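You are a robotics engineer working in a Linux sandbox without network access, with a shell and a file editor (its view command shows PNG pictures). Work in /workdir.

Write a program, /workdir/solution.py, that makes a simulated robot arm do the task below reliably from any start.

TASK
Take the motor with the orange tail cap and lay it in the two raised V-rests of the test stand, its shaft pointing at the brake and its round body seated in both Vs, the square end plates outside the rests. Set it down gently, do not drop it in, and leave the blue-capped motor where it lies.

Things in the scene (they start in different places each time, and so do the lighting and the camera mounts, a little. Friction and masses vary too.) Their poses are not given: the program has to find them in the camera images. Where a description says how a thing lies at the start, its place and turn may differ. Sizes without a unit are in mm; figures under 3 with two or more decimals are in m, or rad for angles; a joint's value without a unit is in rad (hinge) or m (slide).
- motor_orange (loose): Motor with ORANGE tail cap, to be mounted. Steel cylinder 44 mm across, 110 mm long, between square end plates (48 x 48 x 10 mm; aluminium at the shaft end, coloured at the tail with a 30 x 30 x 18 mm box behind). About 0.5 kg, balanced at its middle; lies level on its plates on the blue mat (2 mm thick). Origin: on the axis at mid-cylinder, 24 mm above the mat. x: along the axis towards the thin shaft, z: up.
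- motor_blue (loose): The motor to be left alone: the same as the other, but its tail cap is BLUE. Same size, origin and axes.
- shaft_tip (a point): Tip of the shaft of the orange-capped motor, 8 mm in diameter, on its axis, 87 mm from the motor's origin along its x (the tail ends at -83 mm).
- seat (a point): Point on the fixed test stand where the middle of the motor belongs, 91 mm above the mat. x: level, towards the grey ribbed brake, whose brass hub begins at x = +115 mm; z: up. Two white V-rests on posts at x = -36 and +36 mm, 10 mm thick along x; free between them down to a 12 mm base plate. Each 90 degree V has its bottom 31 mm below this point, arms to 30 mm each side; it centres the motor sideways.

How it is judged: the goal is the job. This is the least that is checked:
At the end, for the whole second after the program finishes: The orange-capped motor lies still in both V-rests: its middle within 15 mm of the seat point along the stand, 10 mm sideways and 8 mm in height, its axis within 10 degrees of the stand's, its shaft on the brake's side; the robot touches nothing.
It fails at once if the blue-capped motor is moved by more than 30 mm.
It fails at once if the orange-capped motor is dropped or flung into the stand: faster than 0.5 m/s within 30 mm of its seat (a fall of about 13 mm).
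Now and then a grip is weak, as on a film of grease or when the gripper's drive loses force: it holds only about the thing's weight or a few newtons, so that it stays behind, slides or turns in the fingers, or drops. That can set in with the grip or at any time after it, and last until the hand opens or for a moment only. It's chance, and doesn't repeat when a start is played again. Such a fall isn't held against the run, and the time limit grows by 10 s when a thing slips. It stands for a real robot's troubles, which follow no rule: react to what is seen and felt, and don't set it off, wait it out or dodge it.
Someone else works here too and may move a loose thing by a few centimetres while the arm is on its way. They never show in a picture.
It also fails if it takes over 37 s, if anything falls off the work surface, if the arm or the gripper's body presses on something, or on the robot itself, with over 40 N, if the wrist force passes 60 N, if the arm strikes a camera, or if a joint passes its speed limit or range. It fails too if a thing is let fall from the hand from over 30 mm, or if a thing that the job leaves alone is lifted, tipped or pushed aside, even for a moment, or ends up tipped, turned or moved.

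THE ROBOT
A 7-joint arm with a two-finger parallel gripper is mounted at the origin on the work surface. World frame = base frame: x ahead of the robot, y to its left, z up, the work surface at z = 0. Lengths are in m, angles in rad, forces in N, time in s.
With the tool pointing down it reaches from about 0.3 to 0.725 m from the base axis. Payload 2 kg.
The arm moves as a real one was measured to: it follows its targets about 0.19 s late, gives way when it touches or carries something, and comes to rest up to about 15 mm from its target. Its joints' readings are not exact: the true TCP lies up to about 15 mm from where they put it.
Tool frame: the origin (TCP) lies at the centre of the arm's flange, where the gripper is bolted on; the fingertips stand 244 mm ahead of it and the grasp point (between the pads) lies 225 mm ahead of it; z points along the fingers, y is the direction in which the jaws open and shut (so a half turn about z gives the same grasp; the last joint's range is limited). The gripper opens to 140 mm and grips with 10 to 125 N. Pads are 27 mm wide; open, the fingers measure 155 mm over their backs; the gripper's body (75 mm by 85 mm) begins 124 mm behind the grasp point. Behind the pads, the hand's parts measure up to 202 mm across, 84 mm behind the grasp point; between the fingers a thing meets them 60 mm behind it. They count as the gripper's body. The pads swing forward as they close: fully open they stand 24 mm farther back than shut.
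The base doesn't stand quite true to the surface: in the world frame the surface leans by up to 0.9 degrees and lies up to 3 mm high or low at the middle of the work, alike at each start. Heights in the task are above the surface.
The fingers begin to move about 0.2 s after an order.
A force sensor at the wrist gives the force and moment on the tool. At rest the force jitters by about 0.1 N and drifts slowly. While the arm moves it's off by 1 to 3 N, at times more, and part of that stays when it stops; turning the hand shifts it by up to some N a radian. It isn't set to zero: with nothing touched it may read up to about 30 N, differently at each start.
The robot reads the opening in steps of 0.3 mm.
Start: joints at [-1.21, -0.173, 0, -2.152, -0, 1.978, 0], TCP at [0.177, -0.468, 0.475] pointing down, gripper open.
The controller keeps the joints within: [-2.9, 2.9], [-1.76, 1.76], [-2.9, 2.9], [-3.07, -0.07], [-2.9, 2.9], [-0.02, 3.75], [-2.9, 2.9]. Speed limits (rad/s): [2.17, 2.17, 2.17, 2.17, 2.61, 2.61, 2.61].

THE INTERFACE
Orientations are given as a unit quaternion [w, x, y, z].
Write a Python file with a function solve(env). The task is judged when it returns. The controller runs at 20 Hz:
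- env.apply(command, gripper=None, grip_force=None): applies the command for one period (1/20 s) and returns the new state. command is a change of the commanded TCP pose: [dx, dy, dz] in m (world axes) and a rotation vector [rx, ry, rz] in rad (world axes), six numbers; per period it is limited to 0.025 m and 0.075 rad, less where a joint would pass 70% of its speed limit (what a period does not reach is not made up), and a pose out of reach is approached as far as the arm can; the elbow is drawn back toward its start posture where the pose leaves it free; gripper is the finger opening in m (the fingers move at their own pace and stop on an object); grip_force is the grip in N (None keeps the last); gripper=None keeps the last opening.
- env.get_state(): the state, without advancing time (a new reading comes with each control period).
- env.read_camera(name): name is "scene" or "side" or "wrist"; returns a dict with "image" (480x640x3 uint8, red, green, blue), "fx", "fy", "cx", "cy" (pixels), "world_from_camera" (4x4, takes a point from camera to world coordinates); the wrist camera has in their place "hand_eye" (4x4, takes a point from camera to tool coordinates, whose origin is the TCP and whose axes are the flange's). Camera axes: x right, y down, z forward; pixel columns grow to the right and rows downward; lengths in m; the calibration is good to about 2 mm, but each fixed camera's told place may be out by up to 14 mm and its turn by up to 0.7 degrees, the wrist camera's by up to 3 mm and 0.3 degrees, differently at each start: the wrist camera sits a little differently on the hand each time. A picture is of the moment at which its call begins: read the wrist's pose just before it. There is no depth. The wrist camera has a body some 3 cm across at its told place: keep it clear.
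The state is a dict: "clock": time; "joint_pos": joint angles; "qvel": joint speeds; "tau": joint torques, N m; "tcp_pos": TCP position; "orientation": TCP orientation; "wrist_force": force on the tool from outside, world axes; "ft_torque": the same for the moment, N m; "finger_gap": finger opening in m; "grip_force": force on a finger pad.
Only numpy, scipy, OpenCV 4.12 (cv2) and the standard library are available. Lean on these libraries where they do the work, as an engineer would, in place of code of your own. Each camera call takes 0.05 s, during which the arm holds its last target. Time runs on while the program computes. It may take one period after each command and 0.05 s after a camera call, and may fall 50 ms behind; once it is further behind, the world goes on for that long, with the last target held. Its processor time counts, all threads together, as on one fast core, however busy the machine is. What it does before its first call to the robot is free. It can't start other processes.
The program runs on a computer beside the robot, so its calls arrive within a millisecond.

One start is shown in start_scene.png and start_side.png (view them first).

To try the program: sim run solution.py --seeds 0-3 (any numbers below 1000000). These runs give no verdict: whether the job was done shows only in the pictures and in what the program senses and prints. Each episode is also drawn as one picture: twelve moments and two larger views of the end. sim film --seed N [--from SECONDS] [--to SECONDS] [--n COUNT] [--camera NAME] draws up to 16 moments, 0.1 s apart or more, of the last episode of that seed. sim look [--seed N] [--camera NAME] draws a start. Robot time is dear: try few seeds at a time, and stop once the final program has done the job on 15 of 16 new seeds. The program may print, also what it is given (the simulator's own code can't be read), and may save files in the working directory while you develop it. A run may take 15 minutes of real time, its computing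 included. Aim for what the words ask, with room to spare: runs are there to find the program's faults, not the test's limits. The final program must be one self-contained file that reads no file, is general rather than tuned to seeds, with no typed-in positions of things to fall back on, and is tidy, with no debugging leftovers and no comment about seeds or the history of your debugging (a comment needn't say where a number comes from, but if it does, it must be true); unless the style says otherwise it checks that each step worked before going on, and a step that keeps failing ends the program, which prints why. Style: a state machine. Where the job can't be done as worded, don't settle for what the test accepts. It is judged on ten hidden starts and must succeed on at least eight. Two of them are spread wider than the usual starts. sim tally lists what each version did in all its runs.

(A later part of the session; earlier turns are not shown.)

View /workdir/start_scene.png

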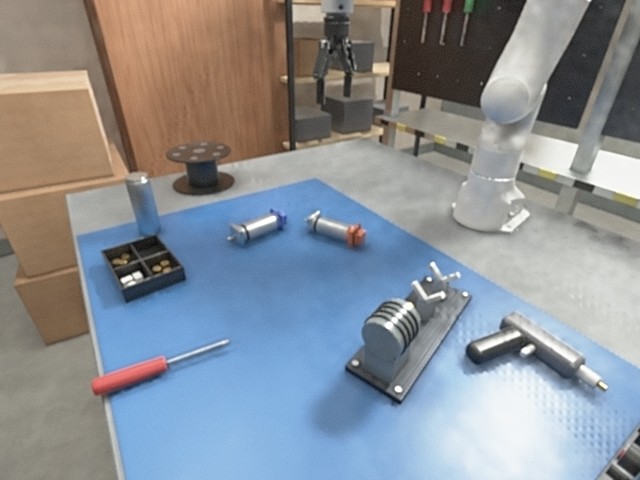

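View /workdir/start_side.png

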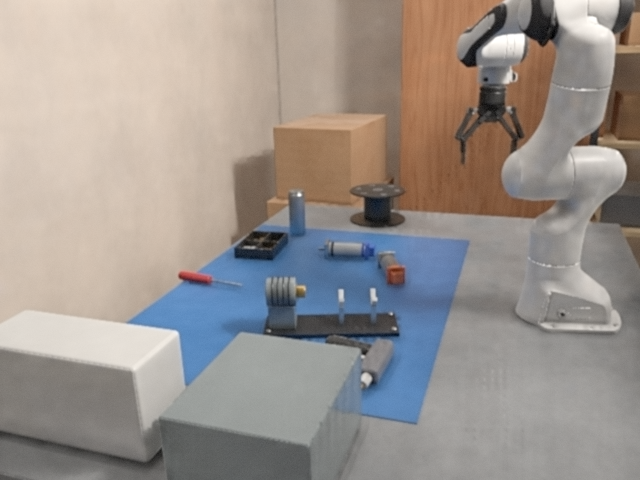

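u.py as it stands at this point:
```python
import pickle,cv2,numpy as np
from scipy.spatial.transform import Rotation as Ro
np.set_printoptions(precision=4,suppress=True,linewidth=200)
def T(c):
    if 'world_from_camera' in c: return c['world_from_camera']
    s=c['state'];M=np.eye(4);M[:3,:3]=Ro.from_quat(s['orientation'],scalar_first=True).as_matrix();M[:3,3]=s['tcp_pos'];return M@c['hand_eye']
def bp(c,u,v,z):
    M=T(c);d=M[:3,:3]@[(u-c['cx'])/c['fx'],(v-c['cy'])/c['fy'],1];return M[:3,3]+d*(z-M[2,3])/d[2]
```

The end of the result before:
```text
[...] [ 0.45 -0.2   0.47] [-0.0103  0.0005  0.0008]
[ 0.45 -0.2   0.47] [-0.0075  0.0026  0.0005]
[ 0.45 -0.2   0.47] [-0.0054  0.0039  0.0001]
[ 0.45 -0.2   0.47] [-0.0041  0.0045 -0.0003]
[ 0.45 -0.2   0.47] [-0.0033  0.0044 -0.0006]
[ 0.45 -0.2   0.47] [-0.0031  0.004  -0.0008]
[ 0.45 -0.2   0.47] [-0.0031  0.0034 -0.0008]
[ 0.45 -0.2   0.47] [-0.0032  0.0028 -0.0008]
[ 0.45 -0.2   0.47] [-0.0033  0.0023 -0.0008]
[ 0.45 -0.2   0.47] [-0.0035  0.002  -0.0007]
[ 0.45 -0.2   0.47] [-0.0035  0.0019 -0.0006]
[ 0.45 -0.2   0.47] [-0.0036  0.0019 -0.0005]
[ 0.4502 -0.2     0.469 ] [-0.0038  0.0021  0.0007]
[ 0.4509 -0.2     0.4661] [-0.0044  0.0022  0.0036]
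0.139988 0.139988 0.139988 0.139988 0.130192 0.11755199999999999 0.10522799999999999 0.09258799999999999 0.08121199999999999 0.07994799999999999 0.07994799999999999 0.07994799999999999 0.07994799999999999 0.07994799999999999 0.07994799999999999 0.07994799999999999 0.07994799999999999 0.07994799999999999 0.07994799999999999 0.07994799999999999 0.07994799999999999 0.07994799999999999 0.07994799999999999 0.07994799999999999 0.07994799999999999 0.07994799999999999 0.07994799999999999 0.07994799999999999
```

```bash
cd /workdir; cat > probe3.py <<'E'
import numpy as np, pickle, time
from scipy.spatial.transform import Rotation as Ro
def rot(s): q=s['orientation']; return Ro.from_quat([q[1],q[2],q[3],q[0]])
def down(y): return Ro.from_euler('z',y)*Ro.from_euler('x',np.pi)
def solve(env):
    np.set_printoptions(precision=4,suppress=True,linewidth=200)
    s=env.get_state(); log=[]; shots=[]
    cmd=[s['tcp_pos'].copy(), rot(s).as_euler('ZYX')[0]]
    def shot(n):
        s=env.get_state(); c=env.read_camera(n); c['state']=s; c['name']=n; shots.append(c)
    def go(p,y,T,wait=10,g=None):
        p=np.array(p); n=int(T*20); u=np.linspace(0,1,n+1); u=u*u*(3-2*u)
        d=p-cmd[0]; dy=y-cmd[1]
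        for k in list(np.diff(u))+[0]*wait:
            s=env.apply(np.r_[d*k,0,0,dy*k],gripper=g,grip_force=60); cmd[0]=cmd[0]+d*k; cmd[1]+=dy*k; log.append((cmd[0].copy(),cmd[1],s))
        print(round(s['clock'],2),'err',(s['tcp_pos']-p)*1000,np.degrees((rot(s)*down(y).inv()).as_rotvec()),s['wrist_force'],s['finger_gap'],s['grip_force'])
    go([.66,.32,.48],-.09,3);shot('wrist')
    go([.66,.20,.46],-.09,1);shot('wrist')
    go([.54,.319,.44],-.09,1);shot('wrist')
    go([.50,-.11,.42],.59,2);shot('wrist')
    go([.437,-.151,.32],.59,1,g=.075);shot('wrist')
    go([.437,-.151,.258],.59,1);shot('wrist')
    go([.437,-.151,.258],.59,.1,wait=16,g=0);shot('wrist')
    go([.437,-.151,.41],.59,1.2);shot('wrist')
    go([.58,.21,.41],-.09,2);shot('wrist')
    go([.54,.319,.37],-.09,1.2);shot('wrist')
    go([.54,.319,.335],-.09,.6);shot('wrist')
    for k in range(30):
        s=env.apply([0,0,-.001,0,0,0]); cmd[0]=cmd[0]+[0,0,-.001]; print(cmd[0][2].round(4),s['tcp_pos'],s['wrist_force'],s['ft_torque'])
    shot('wrist')
    go(cmd[0],-.09,.1,g=.08);shot('wrist')
    go([.54,.319,.44],-.09,1);shot('wrist');shot('scene');shot('side')
    pickle.dump((shots,log),open(f'data/p3.pkl','wb'))
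E
sim run probe3.py --seeds 5; python3 -c "
import pickle,cv2,numpy as np
sh,log=pickle.load(open('data/p3.pkl','rb'))
ims=[s['image'][...,::-1] for s in sh]
cv2.imwrite('m.png',np.vstack([np.hstack(ims[i:i+3]) for i in range(0,15,3)]))
"
```

View /workdir/m.png

```text
seed 5: ran (25.6 s)
  peaks (forces smoothed over 0.04 s; joint_speed as a share of its limit): {'wrist_N': 16.31, 'joint_speed': 0.54}
  printed:
    3.5 err [-0.4161 -2.3115 -2.5666] [-0.1942 -1.1088 -0.5782] [  2.4783 -18.0289  -3.8513] 0.139988 0.0
    5.05 err [ 5.5615  0.2152 -1.4547] [-0.7377  0.4216 -0.4883] [  2.3678 -17.1497  -3.3447] 0.139988 0.0
    6.6 err [ 6.8414  0.1144 -1.4036] [-1.0088  0.3907  0.6578] [  2.8501 -17.5497  -3.4493] 0.139988 0.0
    9.15 err [4.1775 0.5728 0.7615] [-0.1696  0.8908 -0.5555] [  2.7582 -18.1169  -2.6646] 0.139988 0.0
    10.7 err [2.8792 0.5812 0.3531] [ 0.0426  0.8214 -0.484 ] [  2.5681 -18.3909  -3.189 ] 0.074892 0.0
    12.25 err [1.4592 0.9672 1.0824] [-0.4676  0.8786 -0.1867] [  2.9824 -18.2212  -3.2494] 0.074892 0.0
    13.2 err [1.5457 0.3968 1.5893] [-0.4012  0.6889 -0.261 ] [  1.7569 -18.2576   0.1598] 0.040448 61.90643704030663
    14.95 err [  2.3833   0.6183 -10.3652] [-0.0864 -0.2789 -0.2531] [  2.683  -18.4619  -7.1688] 0.040448 61.29823863739148
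    17.5 err [-1.9309 -3.4967 -9.5793] [ 0.905  -0.2452  0.6049] [  2.5185 -17.608   -7.0882] 0.040448 61.29862704779953
    19.25 err [-2.8714 -5.2887 -7.1674] [-0.0652  1.3248  0.4377] [  2.5827 -17.6173  -6.8773] 0.040448 61.292672145646065
    20.4 err [ 0.5143  2.1429 -1.3645] [-0.0799  0.5217  0.7982] [  2.3354 -15.2068  -3.414 ] 0.040448 61.55897818389349
    0.334 [0.5404 0.3214 0.3336] [  2.2744 -15.1494  -3.3899] [-0.4126 -0.1344  0.2497]
    0.333 [0.5403 0.3215 0.3336] [  2.1285 -15.0596  -3.3852] [-0.4056 -0.1087  0.243 ]
    0.332 [0.5403 0.3216 0.3335] [  2.1568 -14.9696  -3.33  ] [-0.3674 -0.0631  0.2335]
    0.331 [0.5403 0.3217 0.3335] [  2.2579 -15.243   -3.4222] [-0.3726 -0.0459  0.227 ]
    0.33 [0.5402 0.3218 0.3335] [  2.2162 -15.2786  -3.6115] [-0.3678 -0.0265  0.2363]
    0.329 [0.5402 0.3218 0.3335] [  2.1108 -15.3777  -3.6414] [-0.3577 -0.0314  0.2311]
    0.328 [0.5402 0.3219 0.3334] [  1.7583 -15.1595  -3.3776] [-0.3606 -0.0115  0.238 ]
    0.327 [0.5403 0.322  0.3333] [  2.2172 -15.107   -2.8711] [-0.3448 -0.023   0.2238]
    0.326 [0.5403 0.3221 0.3331] [  2.046  -15.1311  -2.7814] [-0.2994 -0.0283  0.2221]
    0.325 [0.5404 0.3223 0.3327] [  2.4369 -15.1189  -2.1242] [-0.2667 -0.0472  0.2188]
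    0.324 [0.5405 0.3225 0.3323] [  2.2314 -14.9433  -2.0582] [-0.2269 -0.0489  0.2245]
    0.323 [0.5406 0.3227 0.3318] [  2.1536 -14.6363  -1.3937] [-0.1926 -0.0609  0.2032]
    0.322 [0.5407 0.3228 0.3316] [  1.3824 -15.5436   0.3824] [-0.5039  0.2731  0.1055]
    0.321 [0.5407 0.3228 0.3316] [  1.5623 -15.6621   1.5842] [-0.4438  0.2728  0.1628]
    0.32 [0.5407 0.3228 0.3316] [  1.6412 -15.7407   1.7165] [-0.4628  0.3058  0.1614]
    0.319 [0.5407 0.3228 0.3315] [  1.4656 -15.6113   2.0098] [-0.4807  0.3397  0.1583]
    0.318 [0.5407 0.3228 0.3315] [  1.4377 -15.5765   2.2647] [-0.5033  0.3722  0.1505]
    0.317 [0.5407 0.3228 0.3315] [  1.0191 -15.454    2.9056] [-0.5511  0.4347  0.1363]
    0.316 [0.5407 0.3228 0.3314] [  1.0068 -15.6793   3.6693] [-0.5886  0.507   0.1273]
    0.315 [0.5407 0.3228 0.3314] [  0.9217 -16.0683   4.1754] [-0.6181  0.5704  0.1154]
    0.314 [0.5407 0.3229 0.3314] [  0.4163 -15.9048   5.1007] [-0.6571  0.6316  0.1058]
    0.313 [0.5407 0.3229 0.3313] [  0.4074 -16.3057   5.8916] [-0.7033  0.6949  0.099 ]
    0.312 [0.5407 0.3229 0.3313] [ -0.0854 -16.2642   6.6214] [-0.7361  0.759   0.0896]
    0.311 [0.5407 0.3229 0.3313] [ -0.1298 -16.2992   6.9356] [-0.7724  0.8194  0.0883]
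    0.31 [0.5407 0.3229 0.3312] [ -0.2293 -16.5822   7.6104] [-0.8075  0.8794  0.0777]
    0.309 [0.5407 0.3229 0.3312] [ -0.3901 -16.6782   8.655 ] [-0.8553  0.9469  0.0645]
    0.308 [0.5406 0.3229 0.3312] [ -0.3768 -16.5624   9.2264] [-0.881   1.0265  0.0966]
    0.307 [0.5406 0.3229 0.3312] [ -0.7659 -16.594    9.7878] [-0.927   1.0922  0.1131]
    0.306 [0.5406 0.3229 0.3311] [ -0.9211 -16.9305  10.3978] [-0.9636  1.1628  0.125 ]
    0.305 [0.5406 0.3229 0.3311] [ -1.115  -17.1433  10.9331] [-0.9985  1.2262  0.1358]
    22.6 err [ 2.0264 -2.4372 -0.48  ] [-0.5348  0.6418 -0.1789] [  2.4942 -17.6885  -3.4187] 0.07994799999999999 0.0
    24.15 err [ 1.8197 -1.3169 -1.2211] [-0.246  -1.4065 -0.2659] [  2.3194 -18.2403  -3.5576] 0.07994799999999999 0.0
seed 5 drawn, picture: /workdir/pics/film_28_5.png
1 run
```

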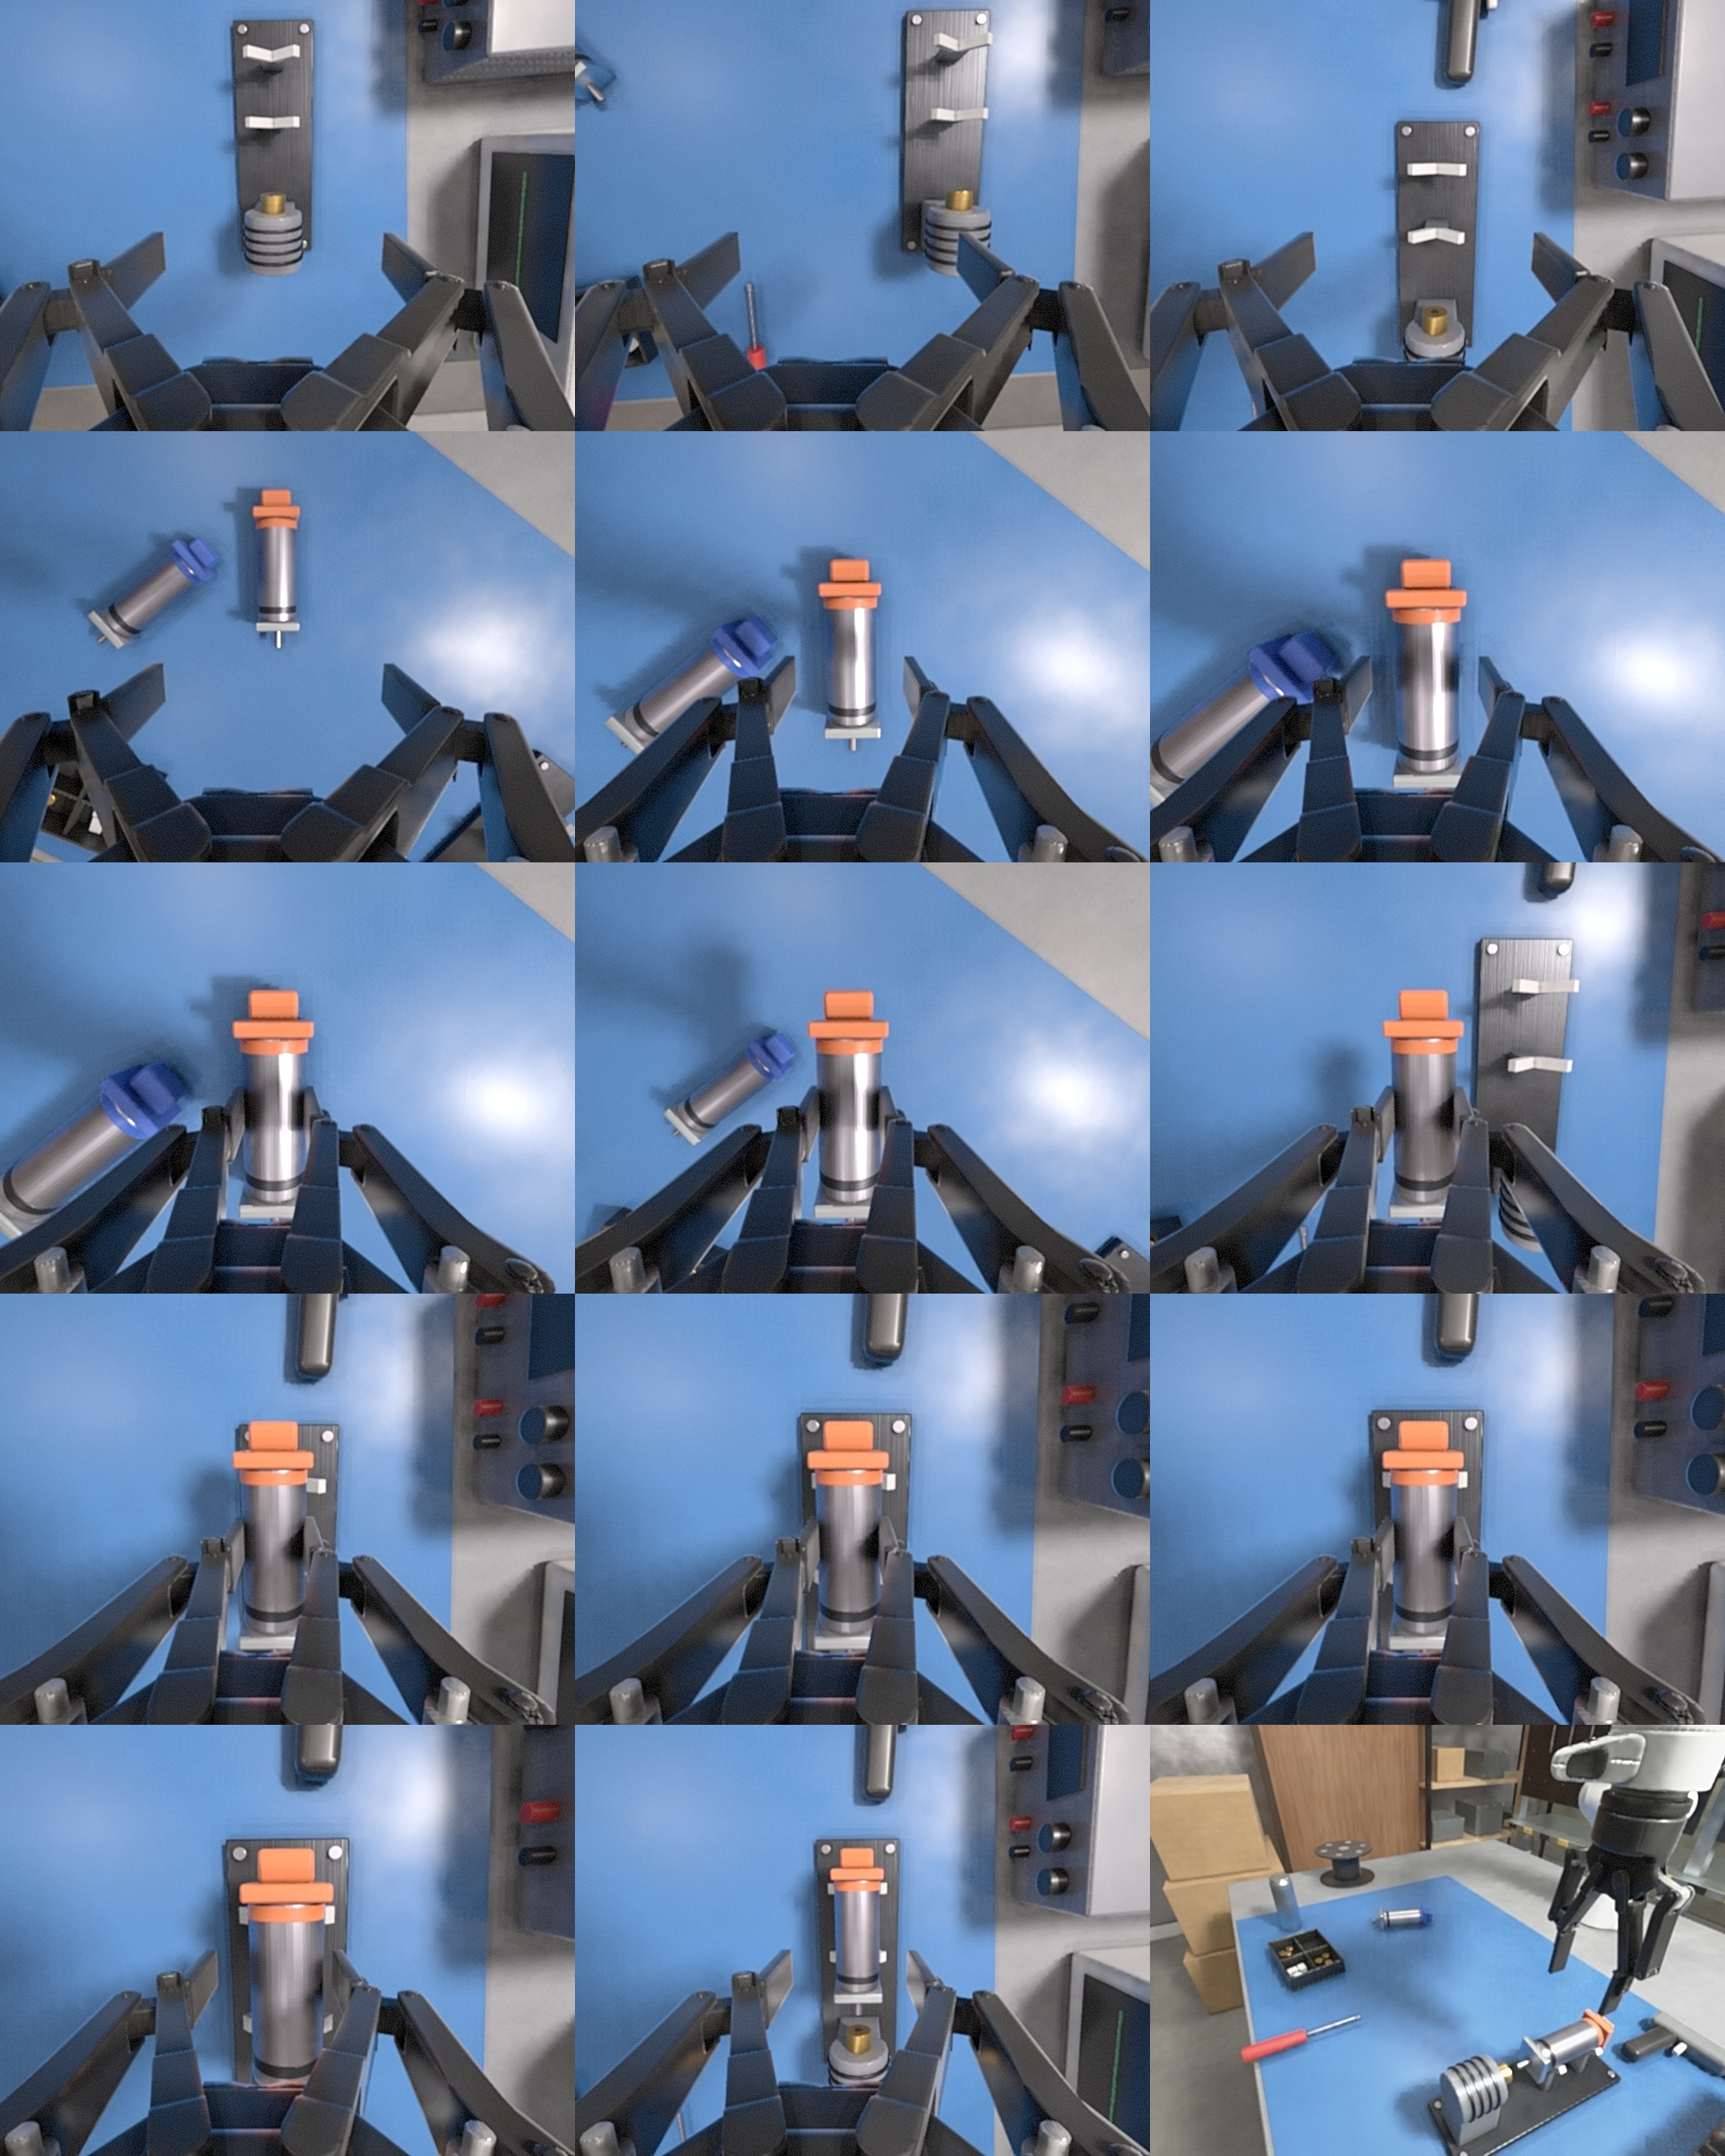

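```bash
cd /workdir; python3 -c "
from u import *
sh,log=pickle.load(open('data/p3.pkl','rb'))
def cr(i,x0,x1,y0,y1,f): return cv2.resize(sh[i]['image'][y0:y1,x0:x1,::-1],None,fx=f,fy=f,interpolation=cv2.INTER_CUBIC)
a=np.hstack([cr(0,240,370,10,320,4),cr(1,345,475,0,310,4),cr(2,250,380,120,430,4),cr(4,240,370,90,400,4)])
cv2.imwrite('m.png',a)
import glob
f=pickle.load(open(glob.glob('data/fix_0.8669_0.5184.pkl')[0],'rb'))
cv2.imwrite('m2.png',np.vstack([cv2.resize(f[0]['image'][330:480,220:500,::-1],None,fx=4,fy=4,interpolation=cv2.INTER_CUBIC),cv2.resize(f[1]['image'][230:400,160:440,::-1],None,fx=4,fy=4,interpolation=cv2.INTER_CUBIC)]))
ims=[pickle.load(open(g,'rb'))[1]['image'][170:450,110:510,::-1] for g in sorted(glob.glob('data/fix*'))]
cv2.imwrite('m3.png',np.vstack([np.hstack(ims[i:i+4]) for i in range(0,20,4)]))
"
```

View /workdir/m.png

View /workdir/m2.png

View /workdir/m3.png

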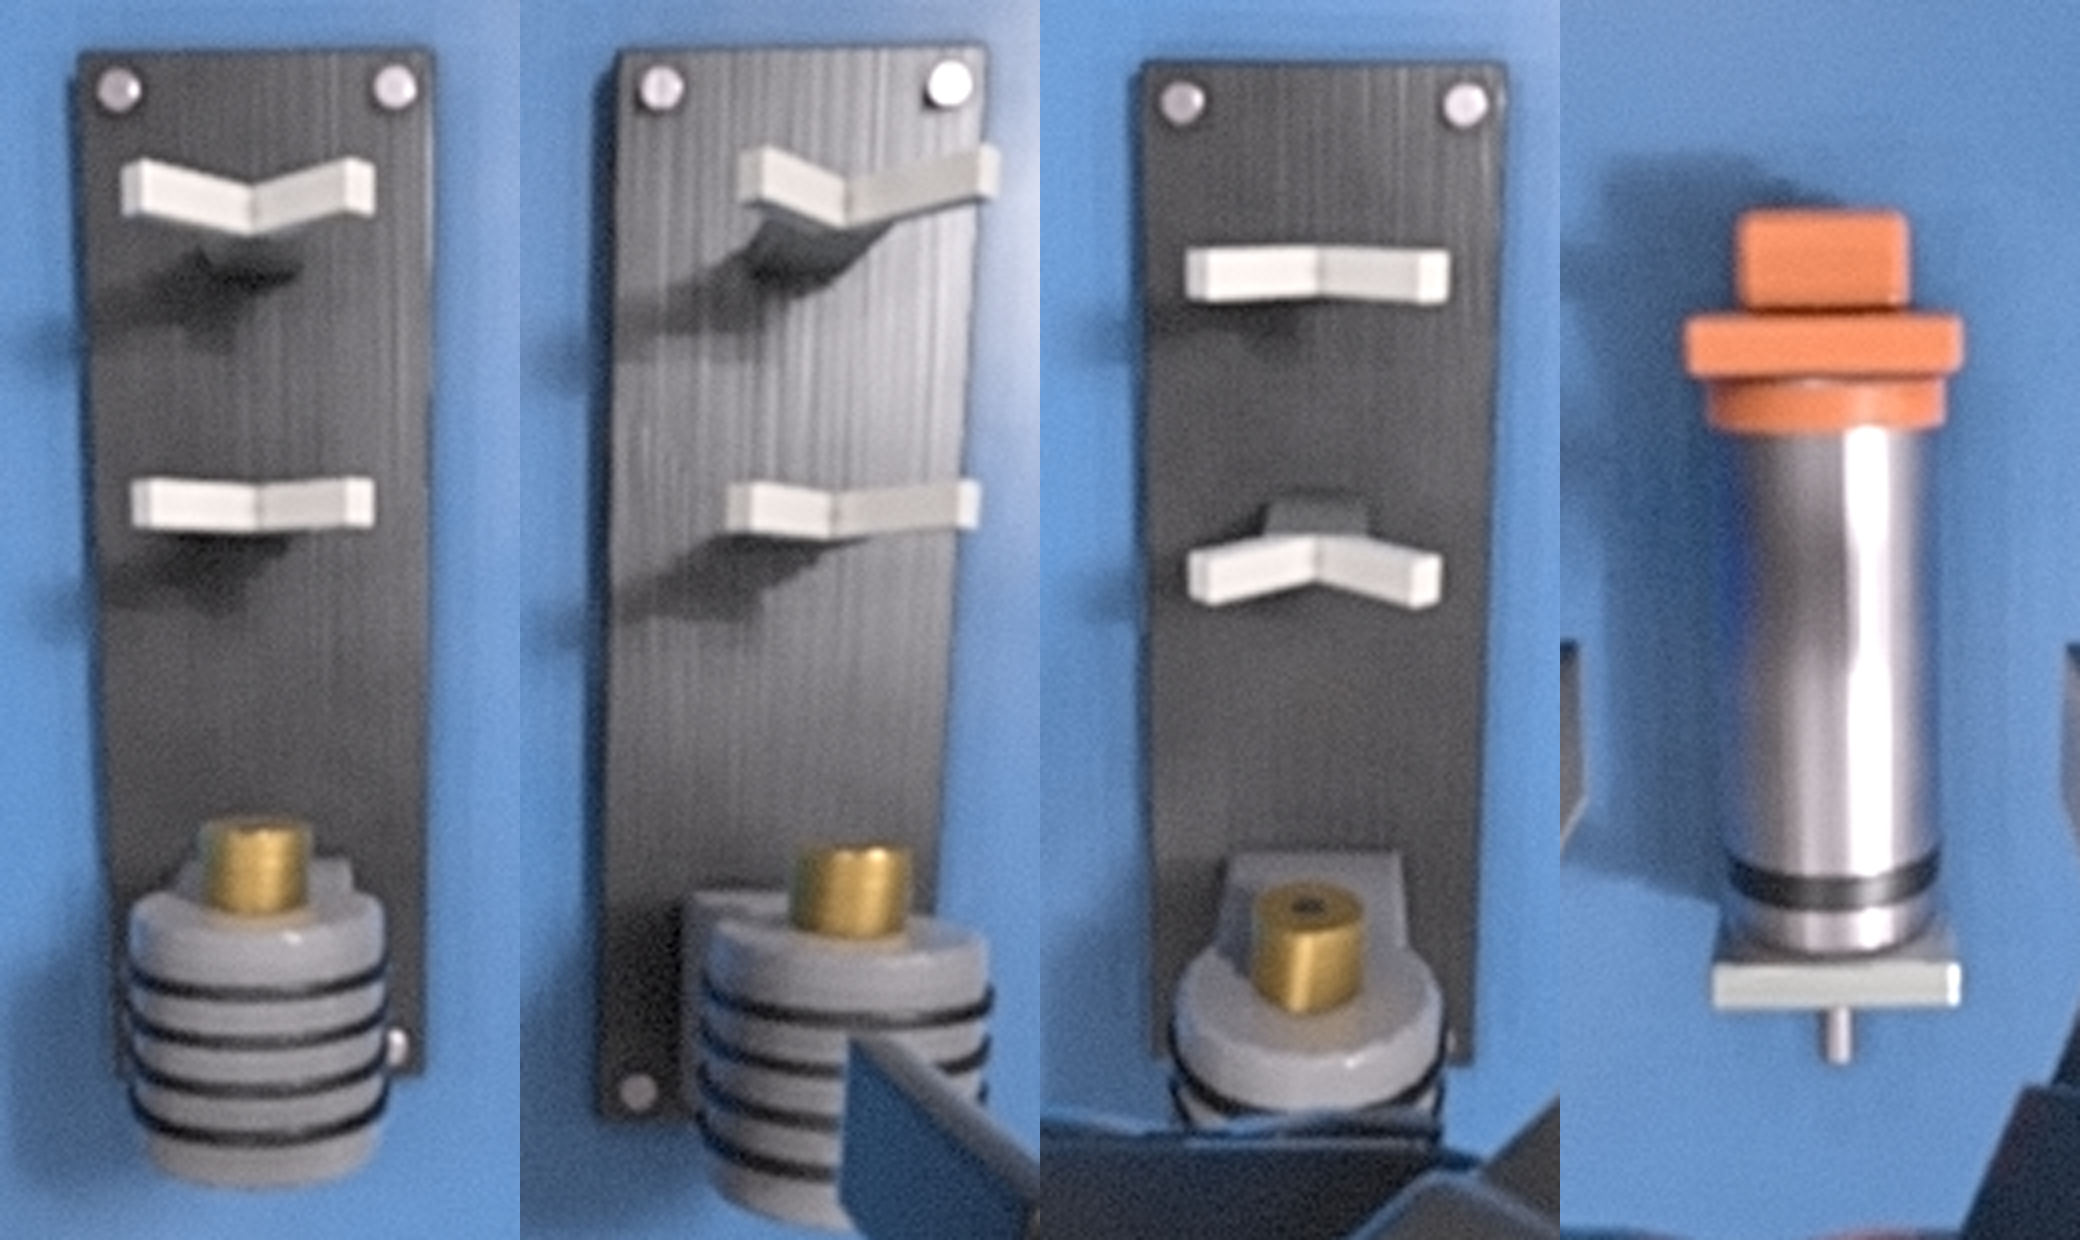

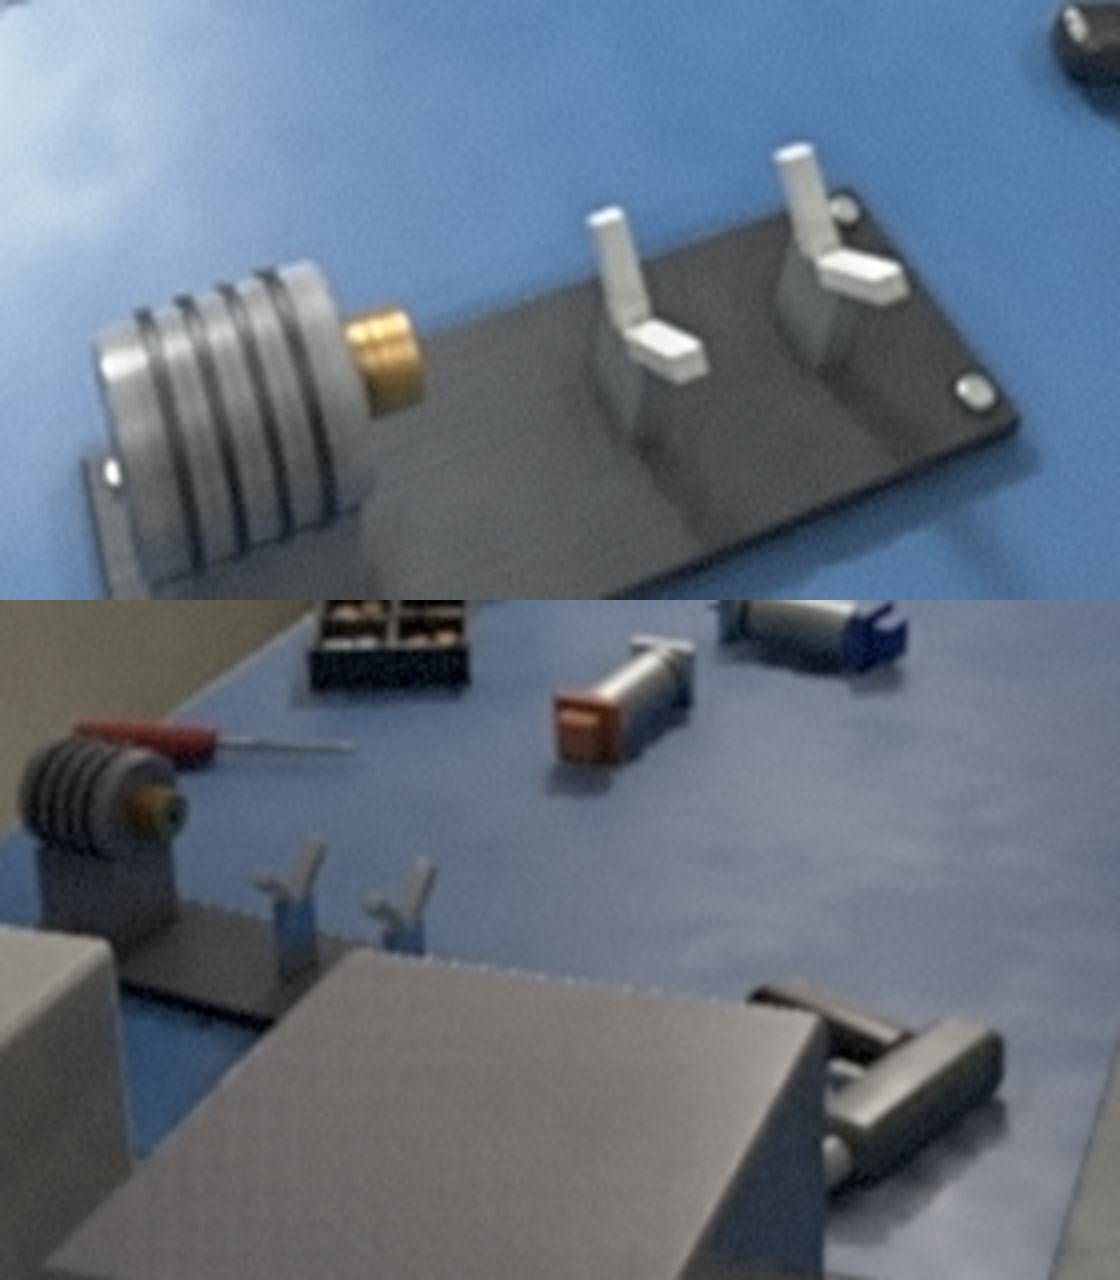

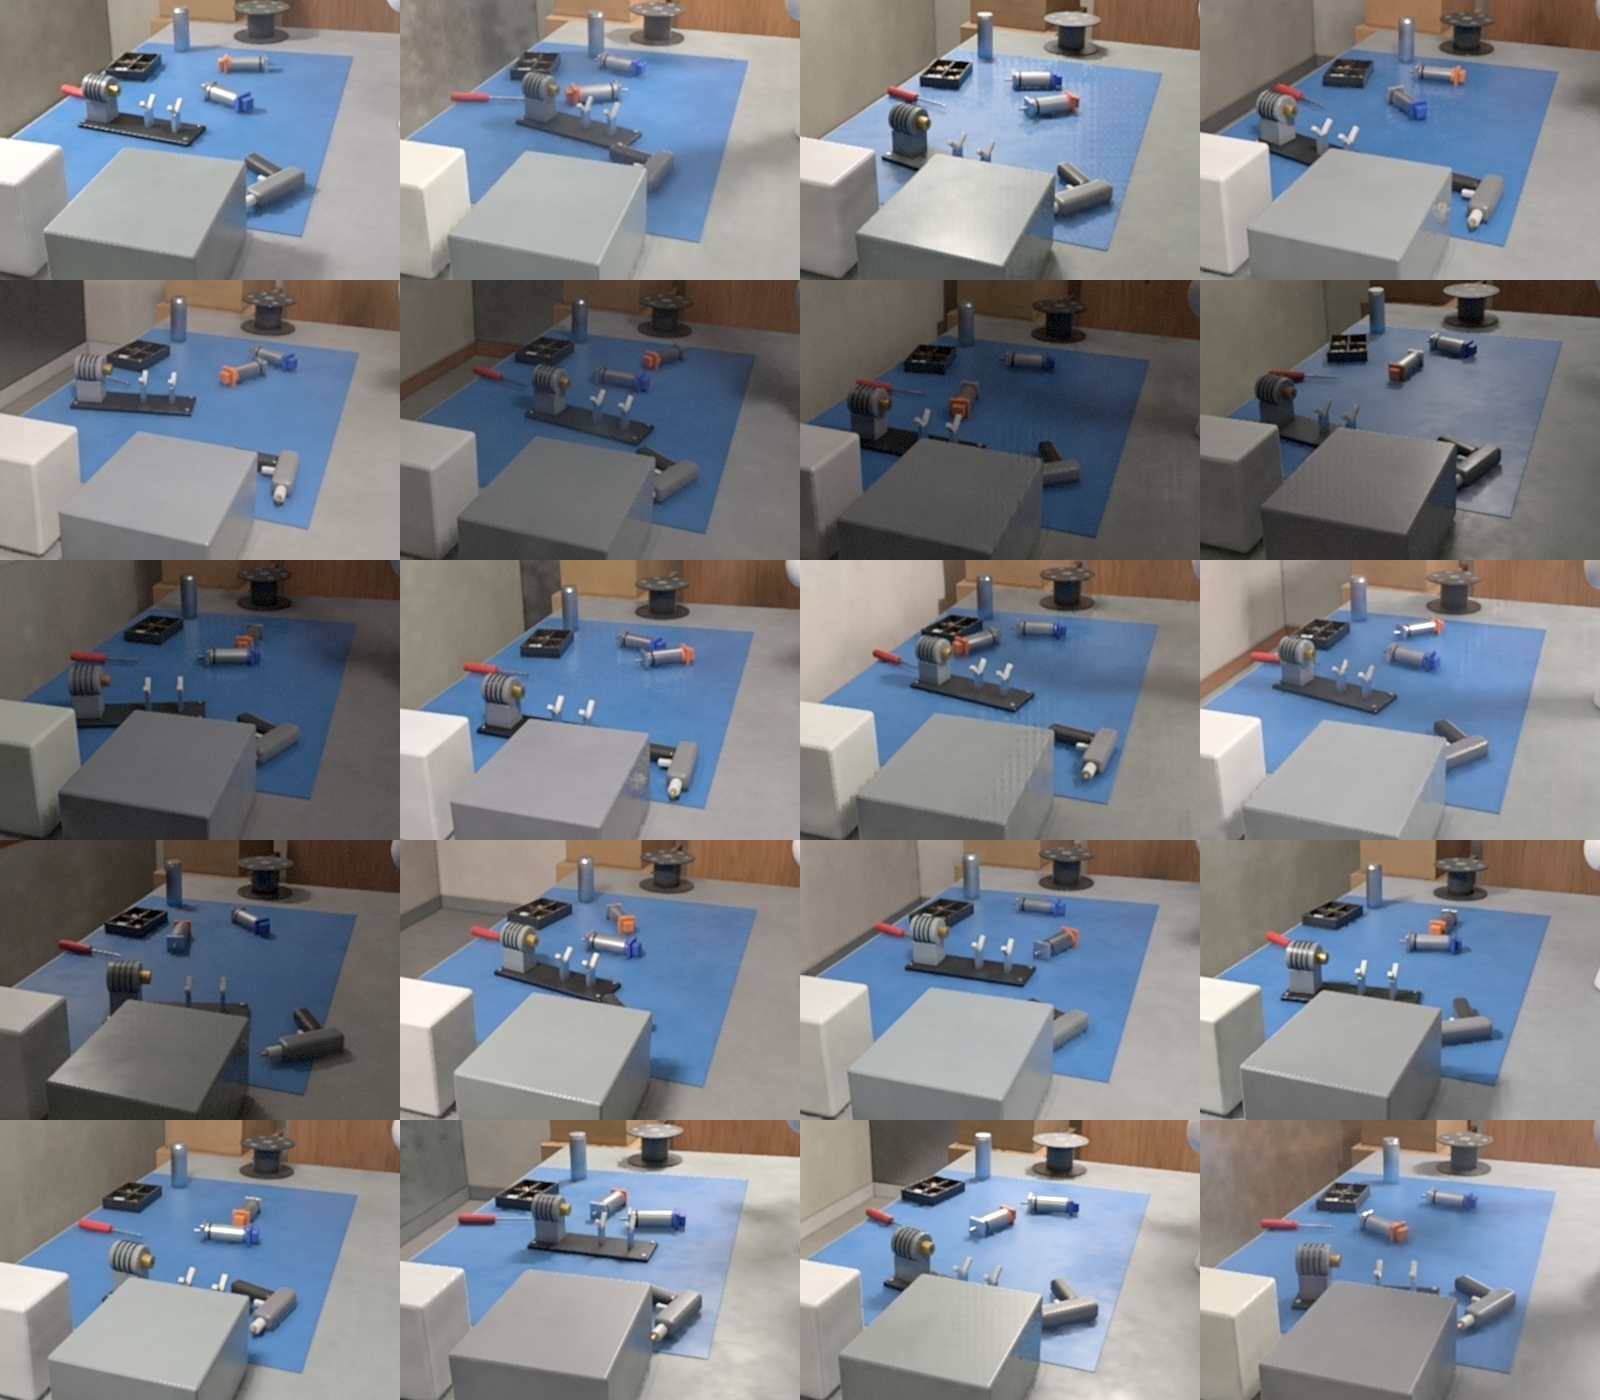

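```bash
cd /workdir; cat > meas.py <<'E'
from u import *
sh,log=pickle.load(open('data/p3.pkl','rb'))
def P(i,X,Y,z):
    x0,y0,o={0:(240,10,0),1:(345,0,520),2:(250,120,1040),4:(240,90,1560)}[i]
    return bp(sh[i],x0+(X-o+.5)/4-.5,y0+(Y+.5)/4-.5,z)
for i,a,b in [(0,(252,208),(256,506)),(1,(848,205),(836,514)),(2,(1320,272),(1318,560))]:
    A,B=P(i,*a,.062),P(i,*b,.062);c=(A+B)/2;d=B-A;print(i,c,np.linalg.norm(d));y=np.arctan2(d[1],d[0])
    L=lambda p:(1000*(Ro.from_euler('z',-y).apply(p-c))[:2]).round(1)
    if i==0:
        print('plate',[L(P(0,*q,.014)) for q in [(80,52),(436,47),(425,1078),(115,1080)]])
        print('bolts',[L(P(0,*q,.017)) for q in [(118,90),(395,88),(392,1048)]])
        print('Vridge',[L(P(0,*q,.092)) for q in [(140,158),(140,212),(348,158),(350,212),(150,478),(348,478)]])
        print('Vout',[L(P(0,*q,.086)) for q in [(123,168),(374,168)]])
        print('hub',[L(P(0,*q,.093)) for q in [(205,822),(312,822),(208,905)]])
        print('brake',[L(P(0,*q,.093)) for q in [(130,915),(385,915),(145,1140),(378,1140)]])
        print('ribs',[L(P(0,258,q,.128)) for q in [945,992,1040,1088,1138,1188]])
    if i==1: print('plate',[L(P(1,*q,.014)) for q in [(620,48),(985,44),(605,1118)]])
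    if i==2:
        print('plate',[L(P(2,*q,.014)) for q in [(1143,62),(1508,62),(1470,1062)]])
        print('block',[L(P(2,*q,.014)) for q in [(1228,852),(1402,852)]],'post',[L(P(2,*q,.014)) for q in [(1268,490),(1368,490)]])
A,B=P(4,1825,345,.05),P(4,1836,985,.05);c=(A+B)/2;d=B-A;print(c,np.linalg.norm(d));y=np.arctan2(d[1],d[0])
print([L(P(4,1830,q,.048)) for q in [380,427,876,908,950]])
print([L(P(4,*q,.05)) for q in [(1686,317),(1963,375),(1712,963),(1960,1006)]],[L(P(4,*q,.041)) for q in [(1738,212),(1909,212)]],[L(P(4,*q,.026)) for q in [(1708,410),(1945,410)]])
E
python3 meas.py
```

```text
0 [0.5398 0.3236 0.062 ] 0.07193604605364645
plate [array([-86. , -48.4]), array([-86.8,  49.3]), array([212.6,  50.3]), array([212.7, -49.8])]
bolts [array([-75.7, -37.9]), array([-75.8,  38. ]), array([201.3,  39.4])]
Vridge [array([-40.2, -24.5]), array([-28.8, -24.8]), array([-40. ,  23.3]), array([-28.5,  23.8]), array([ 30.3, -24.4]), array([30.6, 23.4])]
Vout [array([-39.6, -29.1]), array([-39.3,  29.5])]
hub [array([114.3, -12.9]), array([114.4,  14.3]), array([136. , -12.6])]
brake [array([138.5, -32.8]), array([138.9,  33. ]), array([200.6, -30.9]), array([200.9,  31.5])]
ribs [array([137.3,   1.5]), array([148.8,   1.4]), array([160.7,   1.2]), array([172.8,   1. ]), array([185.7,   0.9]), array([198.7,   0.7])]
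1 [0.5405 0.3219 0.062 ] 0.07090283687249417
plate [array([-87.7, -48.6]), array([-86.2,  47.2]), array([208.7, -50.5])]
2 [0.5404 0.3238 0.062 ] 0.07306506673910727
plate [array([-88.8, -48.7]), array([-89.3,  49.6]), array([212.3,  48.1])]
block [array([142.2, -27.2]), array([141.4,  25.5])] post [array([ 29.4, -15. ]), array([29.1, 13.7])]
[ 0.4362 -0.1481  0.05  ] 0.11866494850457744
[array([-53.3,   0.7]), array([-45.1,   0.6]), array([38.3, -0.8]), array([44.7, -0.9]), array([53.2, -1.1])]
[array([-64.3, -23.6]), array([-54. ,  23.6]), array([ 54.5, -23.1]), array([64. , 23.3])] [array([-82. , -14.9]), array([-81.7,  14.8])] [array([-46.5, -22.8]), array([-46.,  22.])]
```

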